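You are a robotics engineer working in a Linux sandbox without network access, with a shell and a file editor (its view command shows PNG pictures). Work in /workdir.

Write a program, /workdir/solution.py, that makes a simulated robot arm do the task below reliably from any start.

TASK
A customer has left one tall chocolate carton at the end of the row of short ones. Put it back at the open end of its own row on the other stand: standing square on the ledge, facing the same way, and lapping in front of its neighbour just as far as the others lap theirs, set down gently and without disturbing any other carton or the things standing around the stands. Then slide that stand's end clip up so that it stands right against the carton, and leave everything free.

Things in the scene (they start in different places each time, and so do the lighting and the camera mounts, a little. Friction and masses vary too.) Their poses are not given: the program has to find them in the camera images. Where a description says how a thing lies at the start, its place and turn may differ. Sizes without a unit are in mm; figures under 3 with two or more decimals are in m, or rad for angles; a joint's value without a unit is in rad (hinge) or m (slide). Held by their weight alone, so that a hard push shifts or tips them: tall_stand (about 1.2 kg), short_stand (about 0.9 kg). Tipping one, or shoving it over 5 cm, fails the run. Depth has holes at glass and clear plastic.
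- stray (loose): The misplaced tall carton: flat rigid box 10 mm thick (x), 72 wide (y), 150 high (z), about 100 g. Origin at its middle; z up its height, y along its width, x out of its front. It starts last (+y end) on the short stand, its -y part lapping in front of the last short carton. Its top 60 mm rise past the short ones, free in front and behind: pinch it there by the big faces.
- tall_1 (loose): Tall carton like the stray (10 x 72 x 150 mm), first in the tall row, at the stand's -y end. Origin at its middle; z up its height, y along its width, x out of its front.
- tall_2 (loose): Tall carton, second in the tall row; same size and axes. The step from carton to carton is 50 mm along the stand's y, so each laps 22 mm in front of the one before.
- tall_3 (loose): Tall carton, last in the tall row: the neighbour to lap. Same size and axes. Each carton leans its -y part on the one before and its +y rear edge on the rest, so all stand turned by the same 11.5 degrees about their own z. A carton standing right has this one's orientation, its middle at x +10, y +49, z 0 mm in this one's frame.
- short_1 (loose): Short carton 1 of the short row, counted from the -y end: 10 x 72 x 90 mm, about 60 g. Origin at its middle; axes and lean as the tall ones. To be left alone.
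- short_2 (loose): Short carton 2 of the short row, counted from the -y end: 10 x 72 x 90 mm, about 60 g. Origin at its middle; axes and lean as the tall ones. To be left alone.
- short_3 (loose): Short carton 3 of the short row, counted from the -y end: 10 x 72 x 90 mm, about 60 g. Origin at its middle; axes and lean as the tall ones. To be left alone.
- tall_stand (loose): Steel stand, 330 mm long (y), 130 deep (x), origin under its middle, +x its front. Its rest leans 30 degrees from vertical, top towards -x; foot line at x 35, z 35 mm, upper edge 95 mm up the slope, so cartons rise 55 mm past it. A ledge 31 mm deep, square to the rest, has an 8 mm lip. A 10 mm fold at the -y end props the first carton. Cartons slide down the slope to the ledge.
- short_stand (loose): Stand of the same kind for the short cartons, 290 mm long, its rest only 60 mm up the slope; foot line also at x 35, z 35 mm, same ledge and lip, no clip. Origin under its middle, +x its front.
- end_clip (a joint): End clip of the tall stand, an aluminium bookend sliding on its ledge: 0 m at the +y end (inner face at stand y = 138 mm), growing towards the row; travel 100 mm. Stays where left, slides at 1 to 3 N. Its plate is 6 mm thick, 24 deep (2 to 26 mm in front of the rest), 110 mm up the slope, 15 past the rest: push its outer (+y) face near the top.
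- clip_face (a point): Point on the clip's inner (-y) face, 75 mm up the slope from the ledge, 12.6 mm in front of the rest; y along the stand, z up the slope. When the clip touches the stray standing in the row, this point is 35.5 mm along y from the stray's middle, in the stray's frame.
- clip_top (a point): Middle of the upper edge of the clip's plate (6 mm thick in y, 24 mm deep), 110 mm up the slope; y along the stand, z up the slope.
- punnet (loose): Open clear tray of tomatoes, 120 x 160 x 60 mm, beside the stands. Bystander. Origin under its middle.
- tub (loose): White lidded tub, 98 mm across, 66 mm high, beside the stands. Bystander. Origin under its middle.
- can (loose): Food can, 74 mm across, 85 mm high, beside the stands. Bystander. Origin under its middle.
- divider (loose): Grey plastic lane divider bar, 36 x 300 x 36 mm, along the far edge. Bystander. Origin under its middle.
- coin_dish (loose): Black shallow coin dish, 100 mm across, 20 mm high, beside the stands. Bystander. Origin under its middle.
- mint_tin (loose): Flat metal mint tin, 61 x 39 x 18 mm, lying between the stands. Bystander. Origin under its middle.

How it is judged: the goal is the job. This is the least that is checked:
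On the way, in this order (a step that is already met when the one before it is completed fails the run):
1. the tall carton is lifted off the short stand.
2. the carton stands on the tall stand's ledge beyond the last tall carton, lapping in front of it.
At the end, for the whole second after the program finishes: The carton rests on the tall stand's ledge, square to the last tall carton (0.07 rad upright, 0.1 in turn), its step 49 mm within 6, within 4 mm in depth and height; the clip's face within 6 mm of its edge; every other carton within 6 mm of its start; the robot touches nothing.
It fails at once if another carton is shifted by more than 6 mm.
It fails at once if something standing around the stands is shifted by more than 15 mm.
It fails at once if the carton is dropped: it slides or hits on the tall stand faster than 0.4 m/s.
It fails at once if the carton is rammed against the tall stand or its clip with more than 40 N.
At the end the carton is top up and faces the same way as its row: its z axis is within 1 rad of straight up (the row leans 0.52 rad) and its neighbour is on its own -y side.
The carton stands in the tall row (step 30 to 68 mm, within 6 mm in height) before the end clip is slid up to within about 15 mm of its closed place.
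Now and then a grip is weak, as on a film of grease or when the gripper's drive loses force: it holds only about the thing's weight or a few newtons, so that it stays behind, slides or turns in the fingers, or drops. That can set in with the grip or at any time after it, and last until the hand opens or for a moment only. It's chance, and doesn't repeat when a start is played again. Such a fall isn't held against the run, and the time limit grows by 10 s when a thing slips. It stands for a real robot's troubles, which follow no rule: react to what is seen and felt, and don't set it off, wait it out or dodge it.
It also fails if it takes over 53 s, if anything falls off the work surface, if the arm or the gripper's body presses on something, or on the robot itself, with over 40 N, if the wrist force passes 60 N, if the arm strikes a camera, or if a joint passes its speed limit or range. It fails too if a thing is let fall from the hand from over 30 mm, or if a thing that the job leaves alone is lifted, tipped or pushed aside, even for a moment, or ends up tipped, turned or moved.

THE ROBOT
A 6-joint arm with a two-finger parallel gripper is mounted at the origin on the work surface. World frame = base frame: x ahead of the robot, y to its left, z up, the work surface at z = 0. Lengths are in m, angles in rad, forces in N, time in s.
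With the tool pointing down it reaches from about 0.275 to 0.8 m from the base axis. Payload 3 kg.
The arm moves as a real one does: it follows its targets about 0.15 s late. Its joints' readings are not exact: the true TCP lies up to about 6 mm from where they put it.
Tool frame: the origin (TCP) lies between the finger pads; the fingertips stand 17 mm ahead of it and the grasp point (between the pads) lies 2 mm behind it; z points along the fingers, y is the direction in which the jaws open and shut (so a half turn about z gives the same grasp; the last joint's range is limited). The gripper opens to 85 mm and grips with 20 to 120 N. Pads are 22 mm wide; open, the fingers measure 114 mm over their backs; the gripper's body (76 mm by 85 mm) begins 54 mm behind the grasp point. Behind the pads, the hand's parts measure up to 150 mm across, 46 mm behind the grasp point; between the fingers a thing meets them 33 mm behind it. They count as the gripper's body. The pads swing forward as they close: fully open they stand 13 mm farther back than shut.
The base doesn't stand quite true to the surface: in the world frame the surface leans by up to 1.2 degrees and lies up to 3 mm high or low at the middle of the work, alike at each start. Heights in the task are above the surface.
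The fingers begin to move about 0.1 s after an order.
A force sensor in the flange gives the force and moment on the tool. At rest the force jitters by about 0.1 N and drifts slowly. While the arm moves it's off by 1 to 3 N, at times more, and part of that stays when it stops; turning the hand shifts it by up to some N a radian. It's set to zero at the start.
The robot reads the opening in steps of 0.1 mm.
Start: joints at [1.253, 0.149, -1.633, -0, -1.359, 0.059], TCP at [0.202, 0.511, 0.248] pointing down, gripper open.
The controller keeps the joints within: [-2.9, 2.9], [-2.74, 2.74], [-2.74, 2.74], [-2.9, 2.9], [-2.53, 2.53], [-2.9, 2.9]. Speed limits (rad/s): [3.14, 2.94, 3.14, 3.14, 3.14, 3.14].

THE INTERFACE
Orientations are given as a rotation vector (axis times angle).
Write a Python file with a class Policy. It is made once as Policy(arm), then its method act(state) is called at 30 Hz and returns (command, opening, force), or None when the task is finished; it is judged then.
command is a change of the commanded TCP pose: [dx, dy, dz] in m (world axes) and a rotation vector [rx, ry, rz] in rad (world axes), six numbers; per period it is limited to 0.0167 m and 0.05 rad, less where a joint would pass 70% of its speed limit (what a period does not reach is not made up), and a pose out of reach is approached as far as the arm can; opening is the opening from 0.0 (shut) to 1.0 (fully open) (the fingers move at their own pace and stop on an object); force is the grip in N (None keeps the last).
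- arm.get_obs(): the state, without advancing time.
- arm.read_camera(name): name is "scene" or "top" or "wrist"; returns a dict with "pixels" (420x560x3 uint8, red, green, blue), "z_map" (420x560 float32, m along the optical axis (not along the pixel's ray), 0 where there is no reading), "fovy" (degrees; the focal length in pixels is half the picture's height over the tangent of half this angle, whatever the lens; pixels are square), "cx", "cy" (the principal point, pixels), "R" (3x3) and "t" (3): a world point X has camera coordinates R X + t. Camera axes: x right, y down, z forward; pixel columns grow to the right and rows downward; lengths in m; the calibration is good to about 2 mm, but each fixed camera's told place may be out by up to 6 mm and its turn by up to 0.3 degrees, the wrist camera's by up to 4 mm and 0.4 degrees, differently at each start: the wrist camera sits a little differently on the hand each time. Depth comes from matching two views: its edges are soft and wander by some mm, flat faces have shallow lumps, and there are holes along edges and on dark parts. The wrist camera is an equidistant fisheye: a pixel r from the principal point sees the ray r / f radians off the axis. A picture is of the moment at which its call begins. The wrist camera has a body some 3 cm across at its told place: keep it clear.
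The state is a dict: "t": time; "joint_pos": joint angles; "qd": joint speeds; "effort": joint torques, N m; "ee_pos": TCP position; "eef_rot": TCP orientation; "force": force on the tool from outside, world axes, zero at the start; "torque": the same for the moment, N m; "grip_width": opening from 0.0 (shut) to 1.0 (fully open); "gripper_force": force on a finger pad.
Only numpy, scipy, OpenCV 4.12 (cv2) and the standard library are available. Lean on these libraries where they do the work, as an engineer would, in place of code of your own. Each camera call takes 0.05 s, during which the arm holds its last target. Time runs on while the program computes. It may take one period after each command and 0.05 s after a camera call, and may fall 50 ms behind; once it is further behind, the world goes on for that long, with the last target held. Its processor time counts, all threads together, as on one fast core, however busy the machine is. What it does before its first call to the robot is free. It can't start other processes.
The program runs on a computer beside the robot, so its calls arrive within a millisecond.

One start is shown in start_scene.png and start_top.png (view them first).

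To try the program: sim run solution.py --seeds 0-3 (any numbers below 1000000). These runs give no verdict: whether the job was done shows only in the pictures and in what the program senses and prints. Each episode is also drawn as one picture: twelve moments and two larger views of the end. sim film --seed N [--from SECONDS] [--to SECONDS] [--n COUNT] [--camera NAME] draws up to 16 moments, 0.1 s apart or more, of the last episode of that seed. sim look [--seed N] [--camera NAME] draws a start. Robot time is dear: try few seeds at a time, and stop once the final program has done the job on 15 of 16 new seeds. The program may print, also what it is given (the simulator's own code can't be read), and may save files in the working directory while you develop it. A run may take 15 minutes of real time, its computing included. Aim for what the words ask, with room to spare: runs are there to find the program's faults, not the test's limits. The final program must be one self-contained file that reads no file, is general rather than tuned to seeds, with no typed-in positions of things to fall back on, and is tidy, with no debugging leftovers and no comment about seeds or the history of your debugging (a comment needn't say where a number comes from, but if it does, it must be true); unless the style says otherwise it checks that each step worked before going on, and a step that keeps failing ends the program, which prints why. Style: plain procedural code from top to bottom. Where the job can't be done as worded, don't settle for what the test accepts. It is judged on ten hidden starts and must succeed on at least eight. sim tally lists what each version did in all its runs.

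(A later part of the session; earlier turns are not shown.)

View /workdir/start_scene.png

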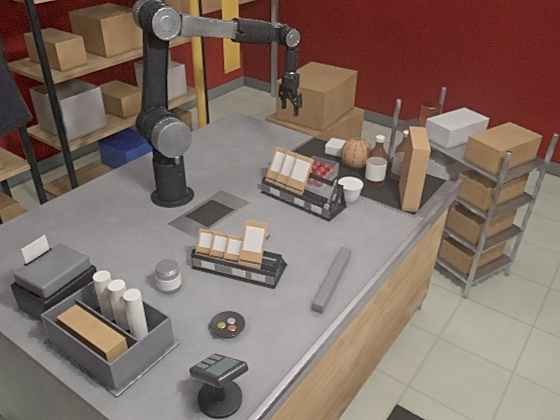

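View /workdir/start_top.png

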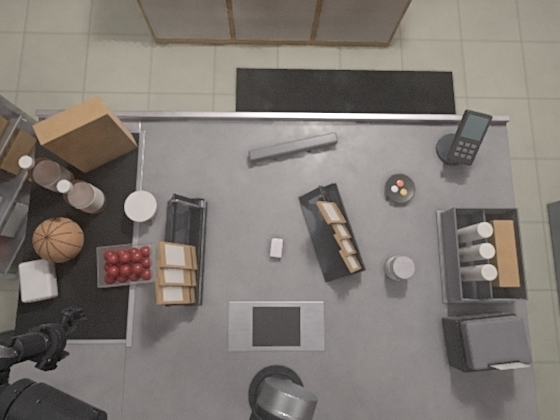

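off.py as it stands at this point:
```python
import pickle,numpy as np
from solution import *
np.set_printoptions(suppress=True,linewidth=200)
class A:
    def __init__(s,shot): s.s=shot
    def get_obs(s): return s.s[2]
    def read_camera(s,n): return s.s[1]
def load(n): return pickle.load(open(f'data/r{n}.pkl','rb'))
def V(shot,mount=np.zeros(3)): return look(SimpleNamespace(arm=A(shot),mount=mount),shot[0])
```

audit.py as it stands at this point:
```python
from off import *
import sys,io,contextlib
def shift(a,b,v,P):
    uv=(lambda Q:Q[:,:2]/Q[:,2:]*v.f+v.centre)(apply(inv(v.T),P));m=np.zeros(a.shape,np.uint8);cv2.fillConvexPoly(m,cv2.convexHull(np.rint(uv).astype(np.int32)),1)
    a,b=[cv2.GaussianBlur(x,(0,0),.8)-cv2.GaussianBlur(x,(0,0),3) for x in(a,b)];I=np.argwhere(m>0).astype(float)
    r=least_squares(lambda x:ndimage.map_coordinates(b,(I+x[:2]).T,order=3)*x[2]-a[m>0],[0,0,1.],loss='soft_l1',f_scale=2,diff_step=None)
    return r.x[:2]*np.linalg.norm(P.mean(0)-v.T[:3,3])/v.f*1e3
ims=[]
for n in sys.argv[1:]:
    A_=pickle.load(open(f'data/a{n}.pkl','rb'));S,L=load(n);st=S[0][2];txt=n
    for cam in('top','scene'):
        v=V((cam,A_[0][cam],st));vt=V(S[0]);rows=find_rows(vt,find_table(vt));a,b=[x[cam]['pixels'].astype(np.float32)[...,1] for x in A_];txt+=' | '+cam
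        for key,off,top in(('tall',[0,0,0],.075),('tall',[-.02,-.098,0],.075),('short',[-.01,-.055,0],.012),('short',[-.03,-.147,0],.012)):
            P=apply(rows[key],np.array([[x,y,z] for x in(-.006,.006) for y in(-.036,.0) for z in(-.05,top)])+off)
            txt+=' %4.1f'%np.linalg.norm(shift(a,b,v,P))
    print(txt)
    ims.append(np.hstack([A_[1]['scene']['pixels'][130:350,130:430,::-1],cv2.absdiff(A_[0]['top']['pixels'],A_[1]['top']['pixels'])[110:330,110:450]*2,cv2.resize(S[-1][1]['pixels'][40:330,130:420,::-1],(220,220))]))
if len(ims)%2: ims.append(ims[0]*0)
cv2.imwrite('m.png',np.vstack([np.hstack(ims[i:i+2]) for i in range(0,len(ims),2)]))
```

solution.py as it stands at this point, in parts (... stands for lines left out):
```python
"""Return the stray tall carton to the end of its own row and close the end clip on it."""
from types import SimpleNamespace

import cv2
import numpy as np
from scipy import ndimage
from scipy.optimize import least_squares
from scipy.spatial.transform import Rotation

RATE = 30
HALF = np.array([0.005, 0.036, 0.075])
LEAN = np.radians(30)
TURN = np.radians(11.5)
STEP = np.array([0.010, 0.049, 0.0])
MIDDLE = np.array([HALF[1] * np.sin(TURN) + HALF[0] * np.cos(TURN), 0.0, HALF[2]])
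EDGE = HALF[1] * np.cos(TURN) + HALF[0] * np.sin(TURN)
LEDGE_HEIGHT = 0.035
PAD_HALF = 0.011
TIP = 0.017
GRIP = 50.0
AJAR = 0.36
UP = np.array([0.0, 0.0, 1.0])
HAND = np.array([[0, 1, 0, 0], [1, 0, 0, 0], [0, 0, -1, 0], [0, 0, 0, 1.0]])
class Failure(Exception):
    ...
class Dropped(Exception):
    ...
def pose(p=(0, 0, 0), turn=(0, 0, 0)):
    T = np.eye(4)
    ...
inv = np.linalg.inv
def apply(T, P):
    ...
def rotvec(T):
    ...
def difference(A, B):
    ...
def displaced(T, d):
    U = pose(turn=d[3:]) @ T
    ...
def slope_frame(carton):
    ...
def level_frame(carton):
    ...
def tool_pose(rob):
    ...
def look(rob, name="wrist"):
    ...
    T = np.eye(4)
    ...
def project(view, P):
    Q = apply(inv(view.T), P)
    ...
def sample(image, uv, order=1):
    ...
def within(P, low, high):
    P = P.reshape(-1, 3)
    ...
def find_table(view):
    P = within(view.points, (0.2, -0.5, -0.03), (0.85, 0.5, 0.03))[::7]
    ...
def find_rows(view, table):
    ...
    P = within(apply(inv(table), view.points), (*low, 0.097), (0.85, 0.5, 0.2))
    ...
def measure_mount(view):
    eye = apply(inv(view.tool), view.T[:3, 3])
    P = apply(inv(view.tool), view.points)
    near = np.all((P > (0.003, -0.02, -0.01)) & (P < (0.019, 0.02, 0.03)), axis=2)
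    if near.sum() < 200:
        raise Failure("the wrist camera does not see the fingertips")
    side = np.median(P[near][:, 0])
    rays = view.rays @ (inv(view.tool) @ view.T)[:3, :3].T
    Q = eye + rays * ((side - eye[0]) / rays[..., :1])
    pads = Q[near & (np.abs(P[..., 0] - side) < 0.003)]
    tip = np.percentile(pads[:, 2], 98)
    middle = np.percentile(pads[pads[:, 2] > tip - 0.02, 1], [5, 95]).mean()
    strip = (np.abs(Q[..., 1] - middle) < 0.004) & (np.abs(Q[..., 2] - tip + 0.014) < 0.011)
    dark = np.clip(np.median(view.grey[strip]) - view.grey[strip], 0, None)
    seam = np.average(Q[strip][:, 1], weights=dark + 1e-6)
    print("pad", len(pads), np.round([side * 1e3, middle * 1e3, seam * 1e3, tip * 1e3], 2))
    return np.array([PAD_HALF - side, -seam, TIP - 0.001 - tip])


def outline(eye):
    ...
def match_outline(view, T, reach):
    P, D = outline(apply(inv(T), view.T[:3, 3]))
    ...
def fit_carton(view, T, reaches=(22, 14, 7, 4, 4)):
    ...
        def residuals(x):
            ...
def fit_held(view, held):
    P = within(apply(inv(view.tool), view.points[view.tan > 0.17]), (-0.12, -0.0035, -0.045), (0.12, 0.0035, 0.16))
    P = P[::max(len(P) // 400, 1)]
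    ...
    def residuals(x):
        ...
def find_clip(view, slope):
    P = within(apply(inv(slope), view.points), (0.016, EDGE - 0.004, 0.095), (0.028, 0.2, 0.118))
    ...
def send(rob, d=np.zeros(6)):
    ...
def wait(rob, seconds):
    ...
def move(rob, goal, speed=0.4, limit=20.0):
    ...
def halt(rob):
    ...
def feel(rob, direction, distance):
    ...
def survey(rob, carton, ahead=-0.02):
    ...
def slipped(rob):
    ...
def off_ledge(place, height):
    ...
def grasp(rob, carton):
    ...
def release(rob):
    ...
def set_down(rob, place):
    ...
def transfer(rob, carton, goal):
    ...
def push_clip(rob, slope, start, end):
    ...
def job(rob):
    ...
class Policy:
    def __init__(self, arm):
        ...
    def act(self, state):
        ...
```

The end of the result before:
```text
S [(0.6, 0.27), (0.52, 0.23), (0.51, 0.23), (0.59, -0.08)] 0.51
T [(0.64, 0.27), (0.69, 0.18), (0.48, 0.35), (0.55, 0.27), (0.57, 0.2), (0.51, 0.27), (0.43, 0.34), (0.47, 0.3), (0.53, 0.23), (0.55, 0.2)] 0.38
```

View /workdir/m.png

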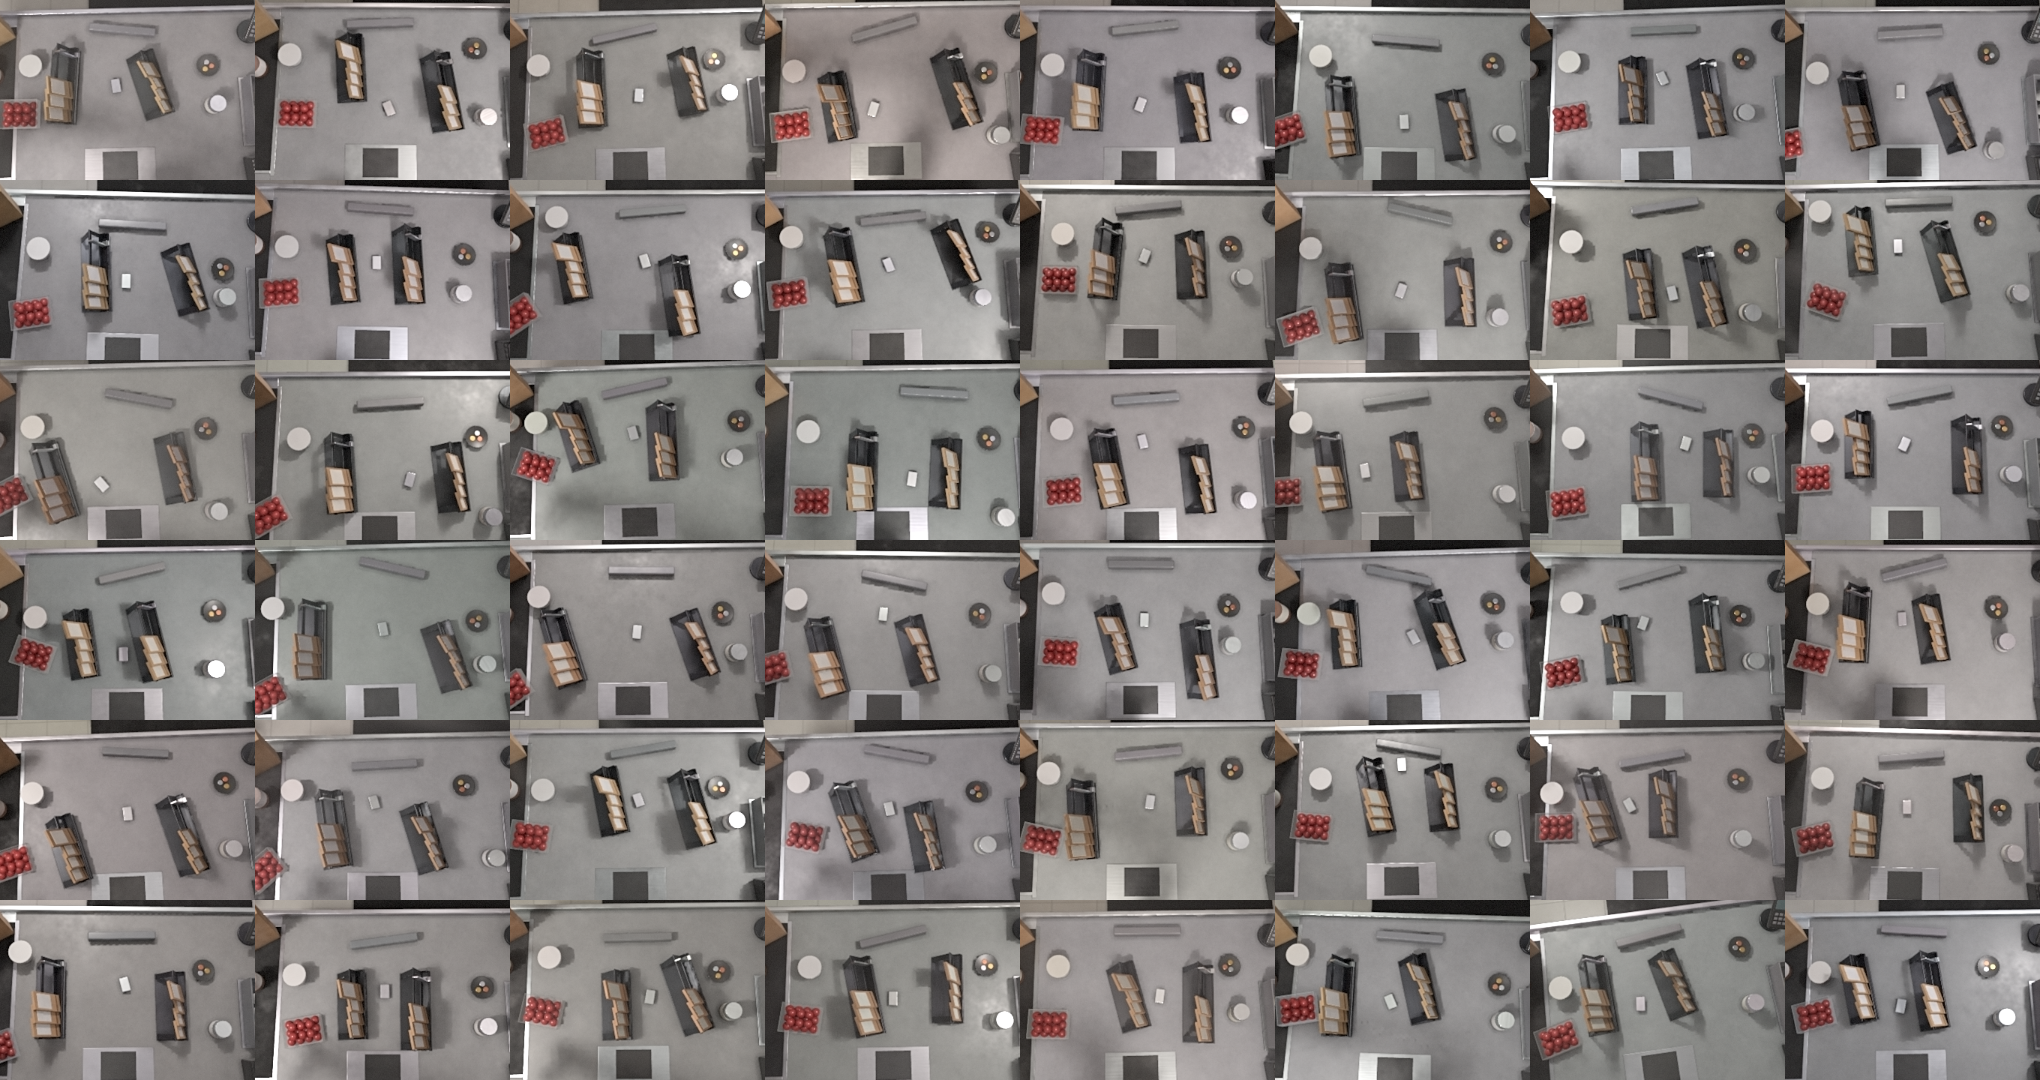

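```bash
cd /workdir; cat > solution.py <<'E'
"""Return the stray tall carton to the end of its own row and close the end clip on it.

The top camera finds the two rows roughly; the wrist camera, checked against the fingertips,
measures the cartons and the clip. Poses are 4x4 matrices. A carton's frame is the task's; a
slope frame lies on a stand's foot line, x out of the rest, y along the stand, z up the slope.
Functions that move the arm are generators yielding one command per period.
"""
from types import SimpleNamespace

import cv2
import numpy as np
from numpy.linalg import inv, norm
from scipy import ndimage
from scipy.optimize import least_squares
from scipy.spatial.transform import Rotation

RATE = 30
UP = np.array([0.0, 0.0, 1.0])

# Cartons and stands.
HALF = np.array([0.005, 0.036, 0.075])
LEAN = np.radians(30)
TURN = np.radians(11.5)
STEP = np.array([0.010, 0.049, 0.0])
MIDDLE = np.array([HALF[1] * np.sin(TURN) + HALF[0] * np.cos(TURN), 0.0, HALF[2]])  # in the slope frame
EDGE = HALF[1] * np.cos(TURN) + HALF[0] * np.sin(TURN)  # from the middle to the +y edge, along the stand
FOOT_HEIGHT = 0.035
CLIP_THICKNESS = 0.006
TAN = 0.17  # least (red - blue) / (red + blue) of cardboard

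# Gripper.
STROKE = 0.085
PAD_HALF = 0.011
TIP = 0.016  # how far ahead of the TCP the shut pads are seen to end
AJAR = 0.36
GRIP, HARD_GRIP = 50.0, 100.0
HAND = np.array([[0, 1, 0, 0], [1, 0, 0, 0], [0, 0, -1, 0], [0, 0, 0, 1.0]])  # along -z, camera at +y


class Failure(Exception):
    """A step keeps failing."""


class Dropped(Exception):
    """The carton has left the fingers."""


# ---------------------------------------------------------------- geometry

def pose(place=(0, 0, 0), turn=(0, 0, 0)):
    T = np.eye(4)
    T[:3, :3] = Rotation.from_rotvec(turn).as_matrix()
    T[:3, 3] = place
    return T


def apply(T, points):
    return np.asarray(points) @ T[:3, :3].T + T[:3, 3]


def rotvec(T):
    return Rotation.from_matrix(T[:3, :3]).as_rotvec()


def difference(A, B):
    """The shift and turn, in world axes, that lead from A to B."""
    return np.r_[B[:3, 3] - A[:3, 3], rotvec(B @ inv(A))]


def displaced(T, change):
    U = pose(turn=change[3:]) @ T
    U[:3, 3] = T[:3, 3] + change[:3]
    return U


def agree(A, B, distance, angle):
    change = difference(A, B)
    return norm(change[:3]) < distance and norm(change[3:]) < angle


def within(points, low, high):
    points = points.reshape(-1, 3)
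    return points[np.all((points > low) & (points < high), axis=1)]


def slope_frame(carton):
    return carton @ inv(pose(MIDDLE, (0, 0, TURN)))


def off_ledge(place, height):
    """A carton's pose on the straight way into its place, between the rest and the lip."""
    return place @ pose((0.0018 + 0.13 * height, 0, height))


# ---------------------------------------------------------------- seeing

def tool_pose(rob):
    state = rob.arm.get_obs()
    return pose(state["ee_pos"], state["eef_rot"])


def look(rob, name="wrist"):
    """Take a picture: world points (NaN in the holes) and colour measures for each pixel."""
    tool = tool_pose(rob)
    shot = rob.arm.read_camera(name)
    rows, columns = shot["z_map"].shape
    f = rows / 2 / np.tan(np.radians(shot["fovy"]) / 2)
    u, v = np.meshgrid((np.arange(columns) - shot["cx"]) / f, (np.arange(rows) - shot["cy"]) / f)
    camera = np.eye(4)
    camera[:3, :3], camera[:3, 3] = shot["R"].T, -shot["R"].T @ shot["t"]
    if name == "wrist":
        r = np.hypot(u, v) + 1e-9
        u, v = u * np.tan(r) / r, v * np.tan(r) / r
        camera[:3, 3] += tool[:3, :3] @ rob.mount
    rays = np.dstack([u, v, np.ones_like(u)])
    depth = np.where(shot["z_map"] > 0, shot["z_map"], np.nan)
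    red, green, blue = cv2.split(cv2.GaussianBlur(shot["pixels"].astype(np.float32), (0, 0), 0.7))
    return SimpleNamespace(camera=camera, tool=tool, f=f, centre=np.array([shot["cx"], shot["cy"]]),
                           rays=rays, points=apply(camera, rays * depth[..., None]),
                           grey=green, warm=red - blue, tan=(red - blue) / (red + blue + 10))


def project(view, points):
    """Pixels of world points in a wrist (fisheye) view."""
    P = apply(inv(view.camera), points)
    r = np.hypot(P[..., 0], P[..., 1]) + 1e-12
    return P[..., :2] * (view.f * np.arctan2(r, P[..., 2]) / r)[..., None] + view.centre


def sample(image, pixels, order=1):
    return ndimage.map_coordinates(image, [pixels[..., 1], pixels[..., 0]], order=order, cval=np.nan)


def find_table(view):
    P = within(view.points, (0.2, -0.5, -0.03), (0.85, 0.5, 0.03))[::7]
    for tolerance in (0.012, 0.006, 0.004, 0.004):
        plane = np.linalg.lstsq(np.c_[P[:, :2], np.ones(len(P))], P[:, 2], rcond=None)[0]
        P = P[np.abs(P[:, :2] @ plane[:2] + plane[2] - P[:, 2]) < tolerance]
    return pose((0, 0, plane[2]), (plane[1], -plane[0], 0))


def find_rows(view):
    """Rough pose of the last carton on the "tall" and on the "short" stand, from the top view."""
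    table = find_table(view)
    corner = np.array([0.15, -0.5])
    P = within(apply(inv(table), view.points), (*corner, 0.097), (0.85, 0.5, 0.2))
    cells = ((P[:, :2] - corner) / 0.006).astype(int)
    grid = np.zeros(cells.max(axis=0, initial=0) + 1, bool)
    grid[tuple(cells.T)] = True
    labels = ndimage.label(ndimage.binary_dilation(grid))[0][tuple(cells.T)]
    rows = {}
    for label in np.unique(labels):
        xy, height = P[labels == label, :2], P[labels == label, 2]
        tall = height > 0.135
        if tall.sum() < 30:
            continue
        # Slid down the slope, a row's points form a line; its +y end is the one far from the robot.
        foot = xy
        for _ in range(3):
            along = np.linalg.svd(foot - foot.mean(axis=0), full_matrices=False)[2][0]
            along *= np.sign(along[0])
            front = np.array([along[1], -along[0]])
            foot = xy + np.outer(height - FOOT_HEIGHT, front) * np.tan(LEAN)
        if np.std(foot @ front) > 0.014 or np.ptp(foot @ along) < 0.15:
            continue
        first, last = np.percentile(foot[tall] @ along, [1, 99])
        origin = along * (last - HALF[1]) + front * (np.median(foot @ front) - 0.018)
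        stand = table @ pose((*origin, FOOT_HEIGHT), (0, 0, np.arctan2(front[1], front[0])))
        name = "tall" if last - first > 0.12 else "short"
        rows[name] = stand @ pose(turn=(0, -LEAN, 0)) @ pose(MIDDLE, (0, 0, TURN))
    return rows


def measure_mount(view):
    """How far the wrist camera sits from its told place (tool axes), by where it sees the shut pads."""
    camera = inv(view.tool) @ view.camera
    P = apply(inv(view.tool), view.points)
    near = np.all((P > (0.003, -0.02, -0.01)) & (P < (0.019, 0.02, 0.03)), axis=2)
    if near.sum() < 200:
        raise Failure("the wrist camera does not see the fingertips")
    side = np.median(P[near][:, 0])
    rays = view.rays @ camera[:3, :3].T
    flat = camera[:3, 3] + rays * ((side - camera[0, 3]) / rays[..., :1])
    pads = flat[near & (np.abs(P[..., 0] - side) < 0.003)]
    tip = np.percentile(pads[:, 2], 98)
    middle = np.percentile(pads[pads[:, 2] > tip - 0.02, 1], [5, 95]).mean()
    strip = (np.abs(flat[..., 1] - middle) < 0.004) & (np.abs(flat[..., 2] - tip + 0.014) < 0.011)
    darkness = np.clip(np.median(view.grey[strip]) - view.grey[strip], 1e-6, None)
    seam = np.average(flat[strip][:, 1], weights=darkness)
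    return np.array([PAD_HALF - side, -seam, TIP - tip])


def outline(eye):
    """Points on a carton's silhouette as seen from eye (foot left out), and their edges' directions."""
    points, directions = [], []
    for a in range(3):
        b, c = (a + 1) % 3, (a + 2) % 3
        for sign_b, sign_c in ((1, 1), (1, -1), (-1, 1), (-1, -1)):
            if (sign_b * eye[b] > HALF[b]) != (sign_c * eye[c] > HALF[c]):
                P = np.zeros((int(HALF[a] / 0.0015), 3))
                P[:, a] = np.linspace(-1, 1, len(P)) * (HALF[a] - 0.003)
                P[:, b], P[:, c] = sign_b * HALF[b], sign_c * HALF[c]
                points.append(P)
                directions.append(np.tile(np.eye(3)[a], (len(P), 1)))
    points, directions = np.vstack(points), np.vstack(directions)
    above_foot = points[:, 2] > -0.045
    return points[above_foot], directions[above_foot]


def match_outline(view, carton, reach):
    """Search reach pixels across the silhouette for the place where the cardboard colour ends."""
    P, directions = outline(apply(inv(carton), view.camera[:3, 3]))
    pixels = project(view, apply(carton, P))
    along = project(view, apply(carton, P + directions * 0.001)) - pixels
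    normals = np.c_[along[:, 1], -along[:, 0]] / norm(along, axis=1)[:, None]
    normals *= np.sign(np.sum((pixels - project(view, carton[:3, 3])) * normals, axis=1))[:, None]
    steps = np.arange(-reach - 3, reach + 3.1, 0.5)
    lines = pixels[:, None] + normals[:, None] * steps[:, None]
    warm, tan = sample(view.warm, lines), sample(view.tan, lines)
    drop = np.nan_to_num(warm[:, 4:-8] - warm[:, 8:-4]) * ((tan[:, :-12] > TAN) & (tan[:, 12:] < 0.7 * TAN))
    at_peak = np.abs(np.arange(drop.shape[1]) - drop.argmax(axis=1)[:, None]) <= 3
    weights = np.clip(drop, 0, None) ** 2 * at_peak
    offsets = weights @ steps[6:-6] / (weights.sum(axis=1) + 1e-9)
    seen = drop.max(axis=1) > 8
    return P[seen], (pixels + normals * offsets[:, None])[seen], normals[seen]


def fit_carton(view, carton):
    """Refine a standing carton's pose on its outline and its front's depth; None if it isn't there."""
    y, z = np.meshgrid(np.linspace(-0.028, 0.028, 12), np.linspace(-0.055, 0.067, 24))
    front = np.c_[np.full(y.size, HALF[0]), y.ravel(), z.ravel()]
    for reach in (22, 14, 7, 4, 4):
        P, edges, normals = match_outline(view, carton, reach)
        pixels = project(view, apply(carton, front))
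        face = np.stack([sample(view.points[..., i], pixels, 0) for i in range(3)], axis=1)
        face = face[np.abs(apply(inv(carton), face)[:, 0] - HALF[0]) < 0.001 * reach + 0.002]

        def residuals(x):
            T = carton @ pose(x[:3], x[3:])
            return np.r_[np.sum((project(view, apply(T, P)) - edges) * normals, axis=1),
                         (apply(inv(T), face)[:, 0] - HALF[0]) / 0.001, x[:3] / 0.02, x[3:] / 0.1]

        fit = least_squares(residuals, np.zeros(6), loss="cauchy", f_scale=max(reach / 6, 0.7),
                            x_scale=[0.001] * 3 + [0.01] * 3, max_nfev=8)
        carton = carton @ pose(fit.x[:3], fit.x[3:])
    good = np.abs(fit.fun[:-6]) < 1.5
    return carton if good[:len(P)].sum() >= 35 and good[len(P):].sum() >= 220 else None


def fit_held(view, held):
    """Refine the carton's pose in the tool frame on its narrow faces; None if it isn't in the hand."""
    P = within(apply(inv(view.tool), view.points[view.tan > TAN]), (-0.12, -0.0035, -0.045), (0.12, 0.0035, 0.16))
    P = P[::max(len(P) // 400, 1)]
    if len(P) < 60:
        return None

    def slid(x):
        return held @ pose((0, x[0], x[1]), (x[2], 0, 0))

    def residuals(x):
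        beyond = np.abs(apply(inv(slid(x)), P)[:, 1:]) - HALF[1:]
        return (norm(np.clip(beyond, 0, None), axis=1) + np.clip(beyond.max(axis=1), None, 0)) / 0.001

    fit = least_squares(residuals, np.zeros(3), loss="soft_l1", x_scale=[0.001, 0.001, 0.01], max_nfev=40)
    return slid(fit.x) if np.median(np.abs(fit.fun)) < 1.5 else None


def find_clip(view, slope):
    """Where the clip's inner face is along the slope frame's y, from the front edge of its plate."""
    P = within(apply(inv(slope), view.points), (0.017, EDGE - 0.006, 0.06), (0.03, 0.15, 0.118))
    if len(P) < 40:
        raise Failure("the end clip is not to be seen")
    y = P[np.abs(P[:, 1] - np.median(P[:, 1])) < CLIP_THICKNESS, 1]
    return np.percentile(y, [10, 90]).mean() - CLIP_THICKNESS / 2


# ---------------------------------------------------------------- moving

def send(rob, change):
    """Command one period, and keep watch on the grip while the carton is in the hand."""
    rob.target = displaced(rob.target, change)
    yield change, rob.opening, rob.grip
    if rob.held is not None:
        if rob.state["grip_width"] * STROKE < HALF[0]:
            raise Dropped
        if weak(rob):
            rob.grip = HARD_GRIP


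def weak(rob):
    return rob.state["gripper_force"] < GRIP / 2


def wait(rob, seconds):
    for _ in range(round(seconds * RATE)):
        yield from send(rob, np.zeros(6))


def follow(rob, goal, shares, limit):
    """Go straight to goal by the given shares of the way; stop and return False at over limit N."""
    start, way, zero = rob.target, difference(rob.target, goal), rob.state["force"]
    for share in shares:
        yield from send(rob, difference(rob.target, displaced(start, way * share)))
        if norm(rob.state["force"] - zero) > limit:
            back = difference(rob.target, tool_pose(rob))
            periods = int(max(norm(back[:3]) / 0.01, norm(back[3:]) / 0.03)) + 1
            for _ in range(periods):
                yield from send(rob, back / periods)
            return False
    return True


def move(rob, goal, speed, limit):
    """A guarded move with a smooth start and stop."""
    way = difference(rob.target, goal)
    distance, angle = norm(way[:3]), norm(way[3:])
    periods = int(RATE * max(1.5 * distance / speed, 1.25 * angle, 2 * np.sqrt(distance), 0.2))
    t = np.arange(1, periods + 1) / periods
    return (yield from follow(rob, goal, t * t * (3 - 2 * t), limit))


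def creep(rob, goal, speed, limit):
    """A guarded move at a steady, slow speed."""
    periods = int(RATE * norm(difference(rob.target, goal)[:3]) / speed) + 1
    return (yield from follow(rob, goal, np.arange(1, periods + 1) / periods, limit))


def travel(rob, goal, speed=0.4):
    """A move through free space."""
    if not (yield from move(rob, goal, speed, 20.0)):
        raise Failure("the hand met something on its way")


# ---------------------------------------------------------------- the steps of the job

def survey(rob, place, along=-0.02):
    """Look down on a carton's place from a little in front of it."""
    front = slope_frame(place)[:3, 0]
    level = pose(place[:3, 3], (0, 0, np.arctan2(front[1], front[0])))
    rob.opening = 1.0
    yield from travel(rob, level @ pose((0.03, along, 0.135)) @ HAND)
    yield from wait(rob, 0.33)
    return look(rob)


def find_carton(rob, places, name, other=None):
    """Measure the tall carton at the first of the places that has one, other than the given one."""
    for place in places:
        view = yield from survey(rob, place)
        for along in (0.0, 0.015, -0.015, 0.03, 0.05):
            carton = fit_carton(view, place @ pose((0, along, 0)))
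            if carton is not None and (other is None or not agree(carton, other, 0.015, np.pi)):
                return carton, view
    raise Failure(f"{name} is not standing on a stand")


def slipped(rob):
    """Measure the carton in the hand again and tell whether it has moved there."""
    before, rob.held = rob.held, fit_held(look(rob), rob.held)
    if rob.held is None:
        raise Dropped
    if agree(before, rob.held, 0.002, 0.025):
        return False
    print(f"{rob.state['t']:.1f} s: the carton has slipped in the fingers")
    rob.grip = HARD_GRIP
    return True


def grasp(rob, carton, neighbour):
    """Pinch the carton's top beside the part that laps the neighbour; True if it is firmly held."""
    lap_end = apply(inv(carton) @ neighbour, (0, HALF[1], HALF[2]))
    along = np.clip(lap_end[1] + PAD_HALF + 0.008, 0.008, 0.028) if abs(lap_end[0]) < 0.03 else 0.008
    pinch = pose((0, along, HALF[2] - 0.025)) @ HAND
    goal = carton @ pose((0.001, 0, 0)) @ pinch
    rob.opening = AJAR
    yield from travel(rob, goal @ pose((0, 0, -0.065)))
    if not (yield from move(rob, goal, 0.12, 8.0)):
        return False
    yield from wait(rob, 0.3)
    rob.opening = 0.0
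    yield from wait(rob, 0.55)
    if abs(rob.state["grip_width"] * STROKE - 2 * HALF[0]) > 0.003 or weak(rob):
        return False
    rob.held = fit_held(look(rob), inv(pinch))
    return rob.held is not None


def release(rob):
    rob.held, rob.opening = None, AJAR
    yield from wait(rob, 0.4)
    yield from travel(rob, rob.target @ pose((0, 0, -0.065)), 0.2)


def lower(rob, place):
    """Lower the carton until the ledge is felt; False if something stops it well above."""
    if (yield from move(rob, off_ledge(place, 0.0035) @ inv(rob.held), 0.04, 5.0)):
        yield from wait(rob, 0.1)
        yield from creep(rob, off_ledge(place, -0.004) @ inv(rob.held), 0.006, 2.5)
    slipped(rob)
    return (inv(place) @ tool_pose(rob) @ rob.held)[2, 3] < 0.0035


def set_down(rob, place):
    """Bring the carton down from above its place, allowing for how it now sits in the hand."""
    yield from travel(rob, off_ledge(place, 0.08) @ inv(rob.held), 0.3)
    for forward in (0.0, 0.002, -0.002):
        for _ in range(3):
            yield from move(rob, off_ledge(place @ pose((forward, 0, 0)), 0.02) @ inv(rob.held), 0.12, 8.0)
            yield from wait(rob, 0.2)
            if not slipped(rob):
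                break
        if (yield from lower(rob, place @ pose((forward, 0, 0)))):
            return
        print(f"{rob.state['t']:.1f} s: the carton caught above the ledge")
    raise Failure("the carton cannot be lowered onto the ledge")


def carry(rob, carton, goal):
    """Take the held carton to the goal, or put it back if the grip fails before it leaves its stand."""
    yield from move(rob, off_ledge(carton, 0.02) @ inv(rob.held), 0.04, 10.0)
    yield from wait(rob, 0.2)
    if slipped(rob) or weak(rob):
        if not (yield from lower(rob, carton)):
            yield from set_down(rob, carton)
        return
    if not agree(carton, goal, 0.08, np.pi):
        yield from travel(rob, pose(UP * 0.135) @ off_ledge(carton, 0.035) @ inv(rob.held))
        if slipped(rob) or weak(rob):
            yield from set_down(rob, carton)
            return
        yield from travel(rob, pose(UP * 0.095) @ off_ledge(goal, 0.08) @ inv(rob.held))
        slipped(rob)
    yield from set_down(rob, goal)


def push_clip(rob, slope, start, end):
    """Push the clip's inner face from y = start to y = end with the side of the shut fingertips."""
    reach = norm(apply(slope, (0, start, 0.1))[:2])
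    lean_away = np.clip((0.79 - reach) / 0.3, 0.0, 0.14)  # from the cartons, as far as the arm's reach allows
    hand = pose(turn=(0, LEAN, 0)) @ pose(turn=(-lean_away, 0, 0)) @ HAND @ pose((PAD_HALF, 0, -TIP))
    behind, against, clear = (slope @ pose((0.015, y + CLIP_THICKNESS, 0.099)) @ hand
                              for y in (start + 0.012, end, end + 0.012))
    rob.opening = 0.0
    yield from travel(rob, pose(UP * 0.05) @ behind)
    if (yield from move(rob, behind, 0.12, 8.0)):
        yield from wait(rob, 0.1)
        yield from creep(rob, against, 0.02, 7.0)  # a faster push drags the stand along
        yield from wait(rob, 0.4)
        yield from travel(rob, rob.target @ inv(against) @ clear, 0.05)
    yield from travel(rob, pose(UP * 0.07) @ rob.target)


def job(rob):
    # Find the rows, and check the wrist camera against the shut fingers.
    rob.target = tool_pose(rob)
    for _ in range(3):
        rows = find_rows(look(rob, "top"))
        if len(rows) == 2:
            break
    else:
        raise Failure("the top camera does not show both rows")
    rob.opening = 0.0
    yield from travel(rob, pose(UP * 0.07) @ rob.target)
    yield from wait(rob, 0.5)
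    rob.mount = measure_mount(look(rob))

    # Measure the neighbour and the stray from close by.
    neighbour, view = yield from find_carton(rob, [rows["tall"]], "the last tall carton")
    carton, view = yield from find_carton(rob, [rows["short"]], "the stray carton")
    origin, goal = carton, neighbour @ pose(STEP)

    # Move the stray, until it is seen standing right.
    for _ in range(4):
        try:
            if (yield from grasp(rob, carton, neighbour)):
                yield from carry(rob, carton, goal)
            else:
                print(f"{rob.state['t']:.1f} s: no firm grip on the carton")
        except Dropped:
            print(f"{rob.state['t']:.1f} s: the carton has dropped out of the fingers")
        yield from release(rob)
        nearest_first = sorted([origin, goal], key=lambda place: norm(place[:2, 3] - rob.target[:2, 3]))
        carton, view = yield from find_carton(rob, nearest_first, "the stray carton", neighbour)
        if agree(carton, goal, 0.003, 0.04):
            break
    else:
        raise Failure("the carton does not stand right in its row after four tries")

    # Slide the clip up: first to just short of the carton, then by the gap that is seen to be left.
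    slope = slope_frame(goal)
    face = find_clip(view, slope)
    aim = apply(inv(slope), carton[:3, 3])[1] + EDGE + 0.001
    for _ in range(4):
        yield from push_clip(rob, slope, face, aim)
        view = yield from survey(rob, goal, -0.05)
        carton = fit_carton(view, carton)
        if carton is None or not agree(carton, goal, 0.006, 0.07):
            raise Failure("the carton has left its place while the clip was pushed")
        face = find_clip(view, slope)
        gap = face - apply(inv(slope), carton[:3, 3])[1] - EDGE
        if gap < 0.0007:
            print(f"{rob.state['t']:.1f} s: done, the carton stands in its row with the clip against it")
            return
        if face - aim < 0.005:
            aim -= gap
    raise Failure(f"the clip is still {gap * 1000:.1f} mm from the carton after four pushes")


class Policy:
    def __init__(self, arm):
        self.rob = SimpleNamespace(arm=arm, state=None, target=None, opening=1.0, grip=GRIP,
                                   held=None, mount=np.zeros(3))
        self.steps = job(self.rob)

    def act(self, state):
        self.rob.state = state
        try:
            return next(self.steps, None)
        except Failure as reason:
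            print(f"{state['t']:.1f} s: stopped, {reason}")
            return None
E
cat > spy.py <<'E'

def _mm(v): return (np.asarray(v)*1e3).round(1)
_D={}
_fc,_fl,_lo,_ms,_fo,_gr,_fit=find_carton,find_clip,lower,measure_mount,follow,grasp,fit_carton
def find_carton(rob,places,name,other=None):
    r=yield from _fc(rob,places,name,other)
    if other is None: print(' at',r[0][:3,3].round(3),'coarse',_mm((inv(places[0])@r[0])[:3,3]))
    else: E=inv(other@pose(STEP))@r[0]; print(' placed',round(rob.state['t'],1),_mm(E[:3,3]),rotvec(E).round(3))
    return r
def fit_carton(v,c):
    _D['c']=_fit(v,c); return _D['c']
def find_clip(v,s):
    r=_fl(v,s); print(' gap',_mm(r-apply(inv(s),_D['c'][:3,3])[1]-EDGE),'carton',_mm(apply(inv(s),_D['c'][:3,3])-MIDDLE)); return r
def lower(rob,p):
    r=yield from _lo(rob,p); print(' down',r,round(rob.state['t'],1),_mm((inv(p)@tool_pose(rob)@rob.held)[:3,3])); return r
def measure_mount(v):
    r=_ms(v); print(' mount',_mm(r)); return r
def follow(rob,goal,sh,limit):
    z=rob.state['force']; r=yield from _fo(rob,goal,sh,limit)
    if not r: print(' stop',limit,round(rob.state['t'],2),(rob.target[:3,:3].T@(rob.state['force']-z)).round(1))
    return r
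def grasp(rob,c,n):
    for x in _gr(rob,c,n):
        if x[1]==0 and not _D.get('g'):
            _D['g']=1; v=look(rob); P=within(apply(inv(c),v.points[v.tan>.17]),(-.012,-.03,.07),(.012,.03,.085)); print(' topface x',_mm(np.percentile(P[:,0],[5,95]).mean()))
        yield x
    return rob.held is not None
E
sed -i 's/v\.T\b/v.camera/g; s/find_rows(vt,find_table(vt))/find_rows(vt)/' audit.py
cat > go.sh <<'E'
cat solution.py spy.py hook.py > dev.py; sim run dev.py --seeds $1 | grep -v -e drawn -e printed: | sed 's/(forces smoothed.*limit)//' | tee last.txt; python3 audit.py $(grep saved last.txt | awk '{print $2}')
E
bash go.sh 115,118,135,129,7,116
```

View /workdir/m.png

```text
seed 115: stopped at 29.03 s: the program stopped with an error, or used up its computing time (29.03 s)
  peaks : {'wrist_N': 6.55, 'joint_speed': 0.38}
    Traceback (most recent call last):
      File "/workdir/dev.py", line 579, in act
        return next(s.g,None)
      File "/workdir/dev.py", line 566, in park
        yield from move(rob,pose(UP*0.06)@rob.target); yield from move(rob,pose(UP*0.06)@s.home); yield from move(rob,s.home); yield from wait(rob,0.3)
                   ~~~~^^^^^^^^^^^^^^^^^^^^^^^^^^^^^^
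    TypeError: move() missing 2 required positional arguments: 'speed' and 'limit'
     mount [-0.5  0.3 -2.3]
     at [ 0.517 -0.165  0.108] coarse [3.  2.8 1.6]
     at [0.677 0.206 0.106] coarse [ 0.2 -1.3  4.5]
     topface x 0.8
     stop 2.5 15.1 [-0.1  2.5 -0.1]
     down True 15.1 [ 2.1  0.2 -0.1]
     placed 17.1 [-0.   1.9  0.2] [ 0.002  0.002 -0.001]
     gap 59.0 carton [-0.4  1.9  0.2]
     gap 3.1 carton [ 0.   1.2 -0.1]
     gap -0.1 carton [-0.2  1.4  0. ]
    29.0 s: done, the carton stands in its row with the clip against it
    END t 28.9833
seed 118: stopped at 33.08 s: the program stopped with an error, or used up its computing time (33.08 s)
  peaks : {'wrist_N': 9.78, 'joint_speed': 0.37}
    Traceback (most recent call last):
      File "/workdir/dev.py", line 579, in act
        return next(s.g,None)
      File "/workdir/dev.py", line 566, in park
        yield from move(rob,pose(UP*0.06)@rob.target); yield from move(rob,pose(UP*0.06)@s.home); yield from move(rob,s.home); yield from wait(rob,0.3)
                   ~~~~^^^^^^^^^^^^^^^^^^^^^^^^^^^^^^
    TypeError: move() missing 2 required positional arguments: 'speed' and 'limit'
     mount [0.1 1.5 2.7]
     at [ 0.515 -0.112  0.106] coarse [-2.2  8.1 -4.4]
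     at [0.621 0.278 0.106] coarse [ 0.6  0.1 -5.3]
     topface x 1.4
    8.4 s: no firm grip on the carton
     placed 10.3 [-320.6  120.8  195.2] [ 0.143 -0.027  0.247]
     stop 2.5 19.02 [-1.8  1.2 -7.2]
     down True 19.0 [2.2 0.2 1.2]
     placed 21.0 [-0.5  0.1  1.1] [-0.001  0.001  0.002]
     gap 65.4 carton [-0.5 -0.   1.1]
     gap 0.9 carton [-0.4 -0.1  0.8]
     gap 0.4 carton [-0.4  0.1  0.8]
    33.0 s: done, the carton stands in its row with the clip against it
    END t 33.0333
seed 135: stopped at 27.43 s: the program stopped with an error, or used up its computing time (27.43 s)
  peaks : {'wrist_N': 7.25, 'joint_speed': 0.38}
    Traceback (most recent call last):
      File "/workdir/dev.py", line 579, in act
        return next(s.g,None)
      File "/workdir/dev.py", line 566, in park
        yield from move(rob,pose(UP*0.06)@rob.target); yield from move(rob,pose(UP*0.06)@s.home); yield from move(rob,s.home); yield from wait(rob,0.3)
                   ~~~~^^^^^^^^^^^^^^^^^^^^^^^^^^^^^^
    TypeError: move() missing 2 required positional arguments: 'speed' and 'limit'
     mount [ 1.6  1.5 -0.2]
     at [0.469 0.136 0.108] coarse [-2.   6.9 -2.4]
     at [ 0.462 -0.153  0.108] coarse [-6.2  6.4 -0.6]
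     topface x 2.2
     stop 2.5 13.37 [ 0.5  0.3 -3.3]
     down True 13.4 [2.  0.4 0.6]
     placed 15.3 [-0.5  0.4  0.1] [0.    0.002 0.002]
     gap 64.9 carton [-0.5  0.3  0.1]
     gap 1.9 carton [-0.7 -0.8  0.1]
     gap -0.4 carton [-0.8 -0.2  0.1]
    27.4 s: done, the carton stands in its row with the clip against it
    END t 27.3833
seed 129: stopped at 27.67 s: the program stopped with an error, or used up its computing time (27.67 s)
  peaks : {'wrist_N': 4.39, 'joint_speed': 0.39}
    Traceback (most recent call last):
      File "/workdir/dev.py", line 579, in act
        return next(s.g,None)
      File "/workdir/dev.py", line 566, in park
        yield from move(rob,pose(UP*0.06)@rob.target); yield from move(rob,pose(UP*0.06)@s.home); yield from move(rob,s.home); yield from wait(rob,0.3)
                   ~~~~^^^^^^^^^^^^^^^^^^^^^^^^^^^^^^
    TypeError: move() missing 2 required positional arguments: 'speed' and 'limit'
     mount [2.5 1.8 1.3]
     at [ 0.515 -0.168  0.106] coarse [-2.   9.7 -9.3]
     at [0.57  0.252 0.107] coarse [-0.7  3.3 -8.6]
     topface x 1.3
     stop 2.5 14.8 [ 0.4  2.3 -1.1]
     down True 14.8 [2.6 0.4 2.5]
     placed 16.8 [0.1 1.4 0.8] [ 0.     0.001 -0.003]
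     gap 41.4 carton [-0.2  1.4  0.8]
     gap 1.8 carton [-0.   0.9  0.4]
     gap 0.0 carton [-0.1  0.9  0.4]
    27.6 s: done, the carton stands in its row with the clip against it
    END t 27.6167
seed 7: stopped at 28.93 s: the program stopped with an error, or used up its computing time (28.93 s)
  peaks : {'wrist_N': 8.01, 'joint_speed': 0.4}
    Traceback (most recent call last):
      File "/workdir/dev.py", line 579, in act
        return next(s.g,None)
      File "/workdir/dev.py", line 566, in park
        yield from move(rob,pose(UP*0.06)@rob.target); yield from move(rob,pose(UP*0.06)@s.home); yield from move(rob,s.home); yield from wait(rob,0.3)
                   ~~~~^^^^^^^^^^^^^^^^^^^^^^^^^^^^^^
    TypeError: move() missing 2 required positional arguments: 'speed' and 'limit'
     mount [1.  1.2 4.2]
     at [ 0.527 -0.085  0.106] coarse [-1.8  6.6 -3.3]
     at [0.609 0.293 0.106] coarse [-2.   4.8 -2.6]
     topface x 2.1
     stop 2.5 14.53 [-1.1  1.3 -4.9]
     down True 14.5 [2.2 0.2 1.1]
     placed 16.5 [-0.5  0.6  0.6] [-0.     0.002  0.003]
     gap 71.5 carton [-0.6  0.5  0.6]
     gap 1.8 carton [-1.1 -0.3  0.5]
     gap 0.0 carton [-1.1 -0.1  0.5]
    28.9 s: done, the carton stands in its row with the clip against it
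    END t 28.8833
seed 116: stopped at 28.10 s: the program stopped with an error, or used up its computing time (28.1 s)
  peaks : {'wrist_N': 5.81, 'joint_speed': 0.4}
    Traceback (most recent call last):
      File "/workdir/dev.py", line 579, in act
        return next(s.g,None)
      File "/workdir/dev.py", line 566, in park
        yield from move(rob,pose(UP*0.06)@rob.target); yield from move(rob,pose(UP*0.06)@s.home); yield from move(rob,s.home); yield from wait(rob,0.3)
                   ~~~~^^^^^^^^^^^^^^^^^^^^^^^^^^^^^^
    TypeError: move() missing 2 required positional arguments: 'speed' and 'limit'
     mount [-2.3  2.3  1.1]
     at [0.364 0.279 0.111] coarse [10.5  2.3 -1.7]
     at [ 0.476 -0.218  0.108] coarse [6.7 7.6 3.2]
     topface x 1.6
     stop 2.5 14.2 [-0.9 -1.  -5.4]
     down True 14.2 [2.  0.4 1.2]
     placed 16.1 [-0.3  0.8  0.1] [-0.001  0.001 -0.004]
     gap 57.7 carton [-0.5  0.7  0.1]
     gap 3.8 carton [-1.3 -0.5  0.6]
     gap 0.3 carton [-1.3 -0.6  0.6]
    28.1 s: done, the carton stands in its row with the clip against it
    END t 28.05
6 run
Traceback (most recent call last):
  File "/workdir/audit.py", line 19, in <module>
    cv2.imwrite('m.png',np.vstack([np.hstack(ims[i:i+2]) for i in range(0,len(ims),2)]))
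                        ~~~~~~~~~^^^^^^^^^^^^^^^^^^^^^^^^^^^^^^^^^^^^^^^^^^^^^^^^^^^^^^
ValueError: need at least one array to concatenate
```

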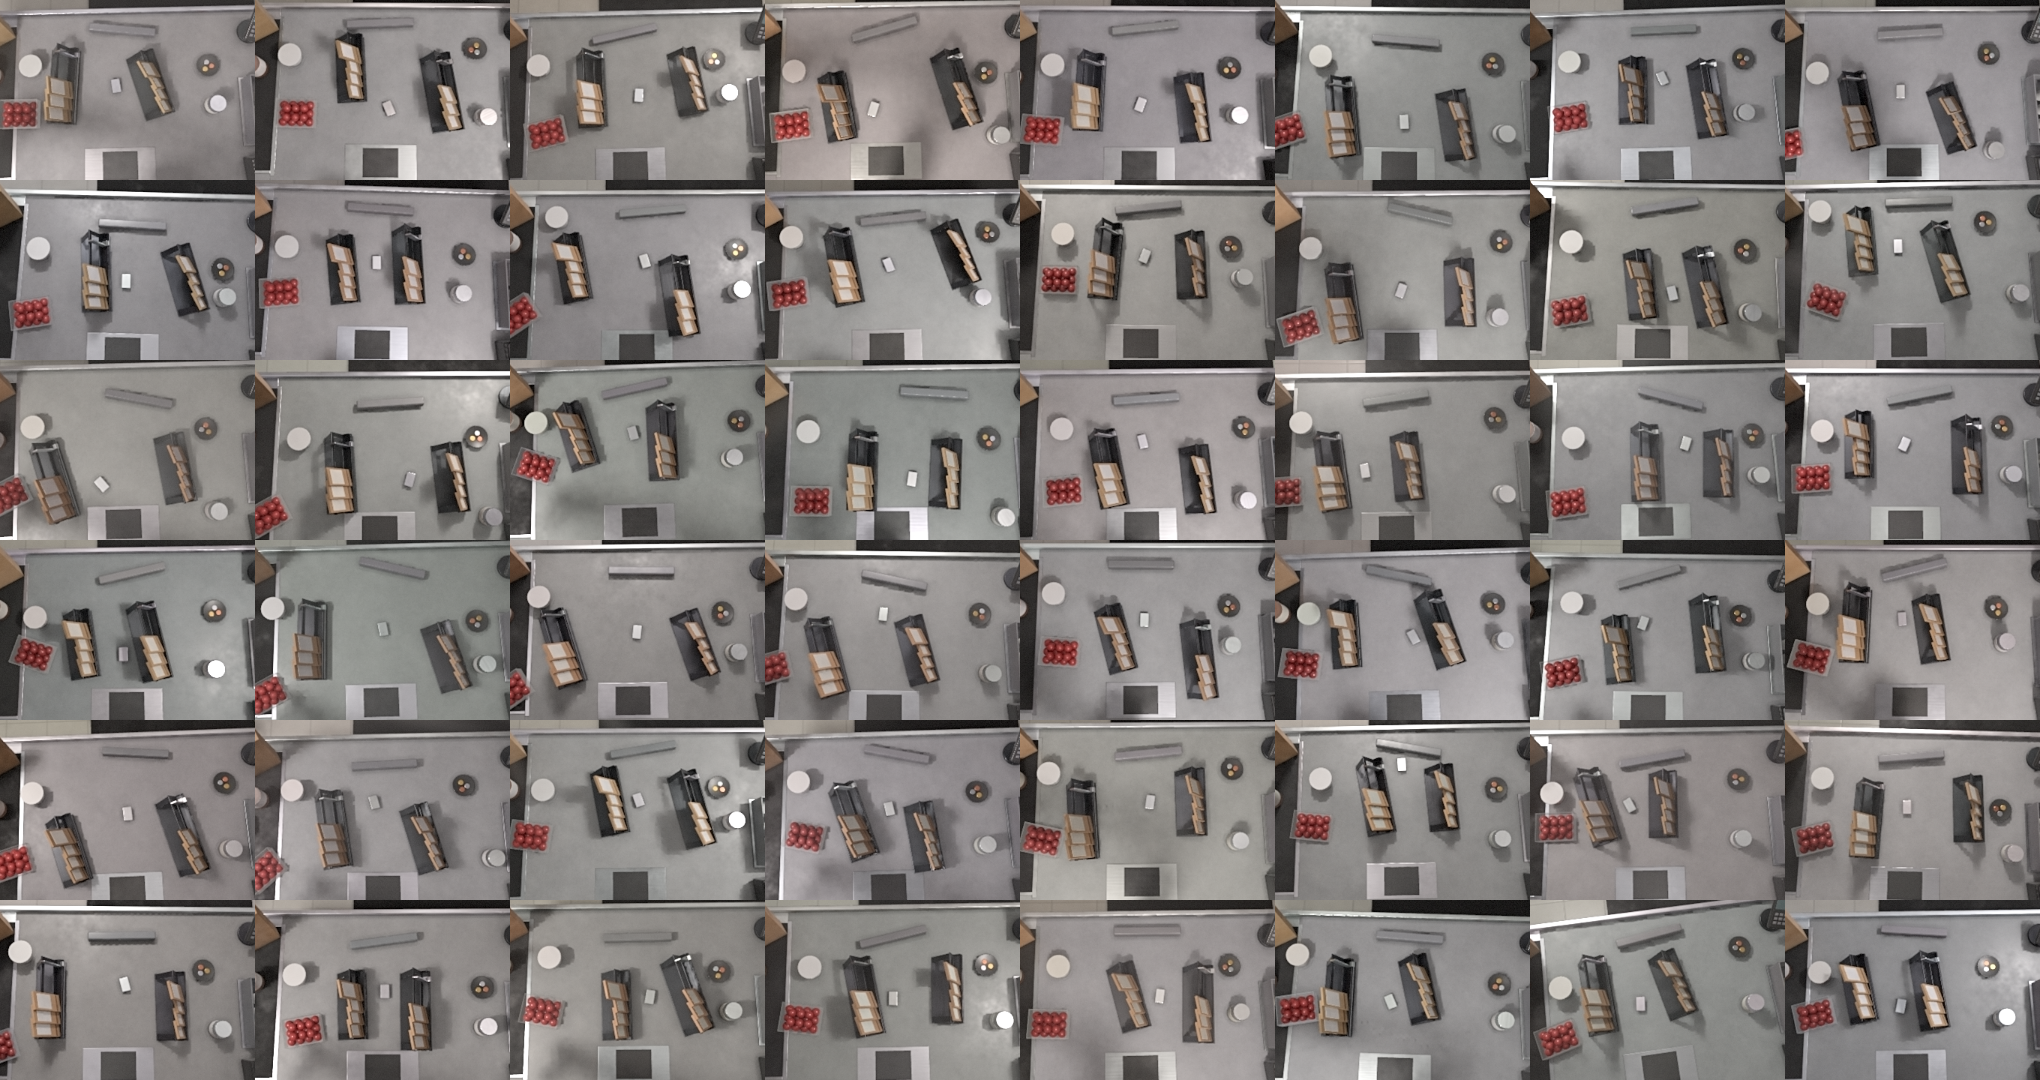

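```bash
cd /workdir; sed -i 's/yield from move(rob,pose(UP\*0.06)@rob.target); yield from move(rob,pose(UP\*0.06)@s.home); yield from move(rob,s.home)/yield from travel(rob,pose(UP*0.06)@rob.target); yield from travel(rob,pose(UP*0.06)@s.home); yield from travel(rob,s.home)/' hook.py
sed -i 's/^TIP = 0.016 /TIP = 0.0135 /; s/0.0018 + 0.13/0.0013 + 0.13/' solution.py
cat > t10.py <<'E'
from off import *
import glob,os
for f in sorted(glob.glob('data/r*.pkl'),key=os.path.getmtime):
    n=f[6:-4];S,L=load(n)
    w=np.array([[s['t'],s['grip_width']*85,s['gripper_force']] for s,r in L if r is not None and r[1]==0])
    w=w[(w[:,1]>8)&(w[:,1]<10.3)];lo=w[(w[:,2]<40)&(w[:,2]>0.3)]
    print(n,len(S),'low',lo.round(1).tolist()[:12])
S,L=load('022298' if 0 else n);m=measure_mount(V(S[1]))
held0=inv(pose((0,.008,.05))@HAND);v=V(S[7],m);h=fit_held(v,held0)
for dz in(0,.015,.035):
  for a in(-.5,-.25,0,.25,.5):
    g=pose((0,0,-dz),(0,a,0))@h;r=fit_held(v,g);print(dz,a,None if r is None else (difference(h,r)*1e3).round(0)[[0,2,4]],end=' | ')
  print()
E
python3 t10.py
```

```text
011817 15 low []
034541 15 low []
018547 13 low [[10.6, 9.5, 26.2], [10.6, 9.8, 11.4], [10.6, 9.8, 8.5], [10.7, 9.8, 8.0]]
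001243 13 low []
022298 10 low [[8.4, 9.4, 36.9], [8.5, 9.4, 36.1], [8.5, 9.4, 35.9], [8.6, 9.5, 35.9], [8.6, 9.5, 35.8], [8.6, 9.5, 35.8], [8.6, 9.5, 35.8], [8.7, 9.5, 35.8], [8.7, 9.5, 35.7], [8.8, 9.5, 35.7], [8.8, 9.4, 35.2], [8.8, 9.4, 35.2]]
000636 10 low [[9.9, 9.7, 20.3], [10.0, 9.8, 9.2], [10.0, 9.8, 7.5], [10.0, 9.8, 7.0]]
021897 10 low []
024257 14 low []
052860 14 low []
029255 14 low []
056618 15 low []
017503 14 low []
034227 14 low []
0 -0.5 [-0. -0.  0.] | 0 -0.25 [-0.  0. -0.] | 0 0 [-0. -0. -0.] | 0 0.25 [ 0. -0.  0.] | 0 0.5 [-0.  0. -0.] | 
0.015 -0.5 [-0. -0. -0.] | 0.015 -0.25 [-0. -0. -0.] | 0.015 0 [-0. -0. -0.] | 0.015 0.25 [-0. -0. -0.] | 0.015 0.5 [-0.  0. -0.] | 
0.035 -0.5 [-0. -0. -0.] | 0.035 -0.25 [-0. -0. -0.] | 0.035 0 [-0. -0.  0.] | 0.035 0.25 [-0. -0. -0.] | 0.035 0.5 [-0. -0.  0.] |
```

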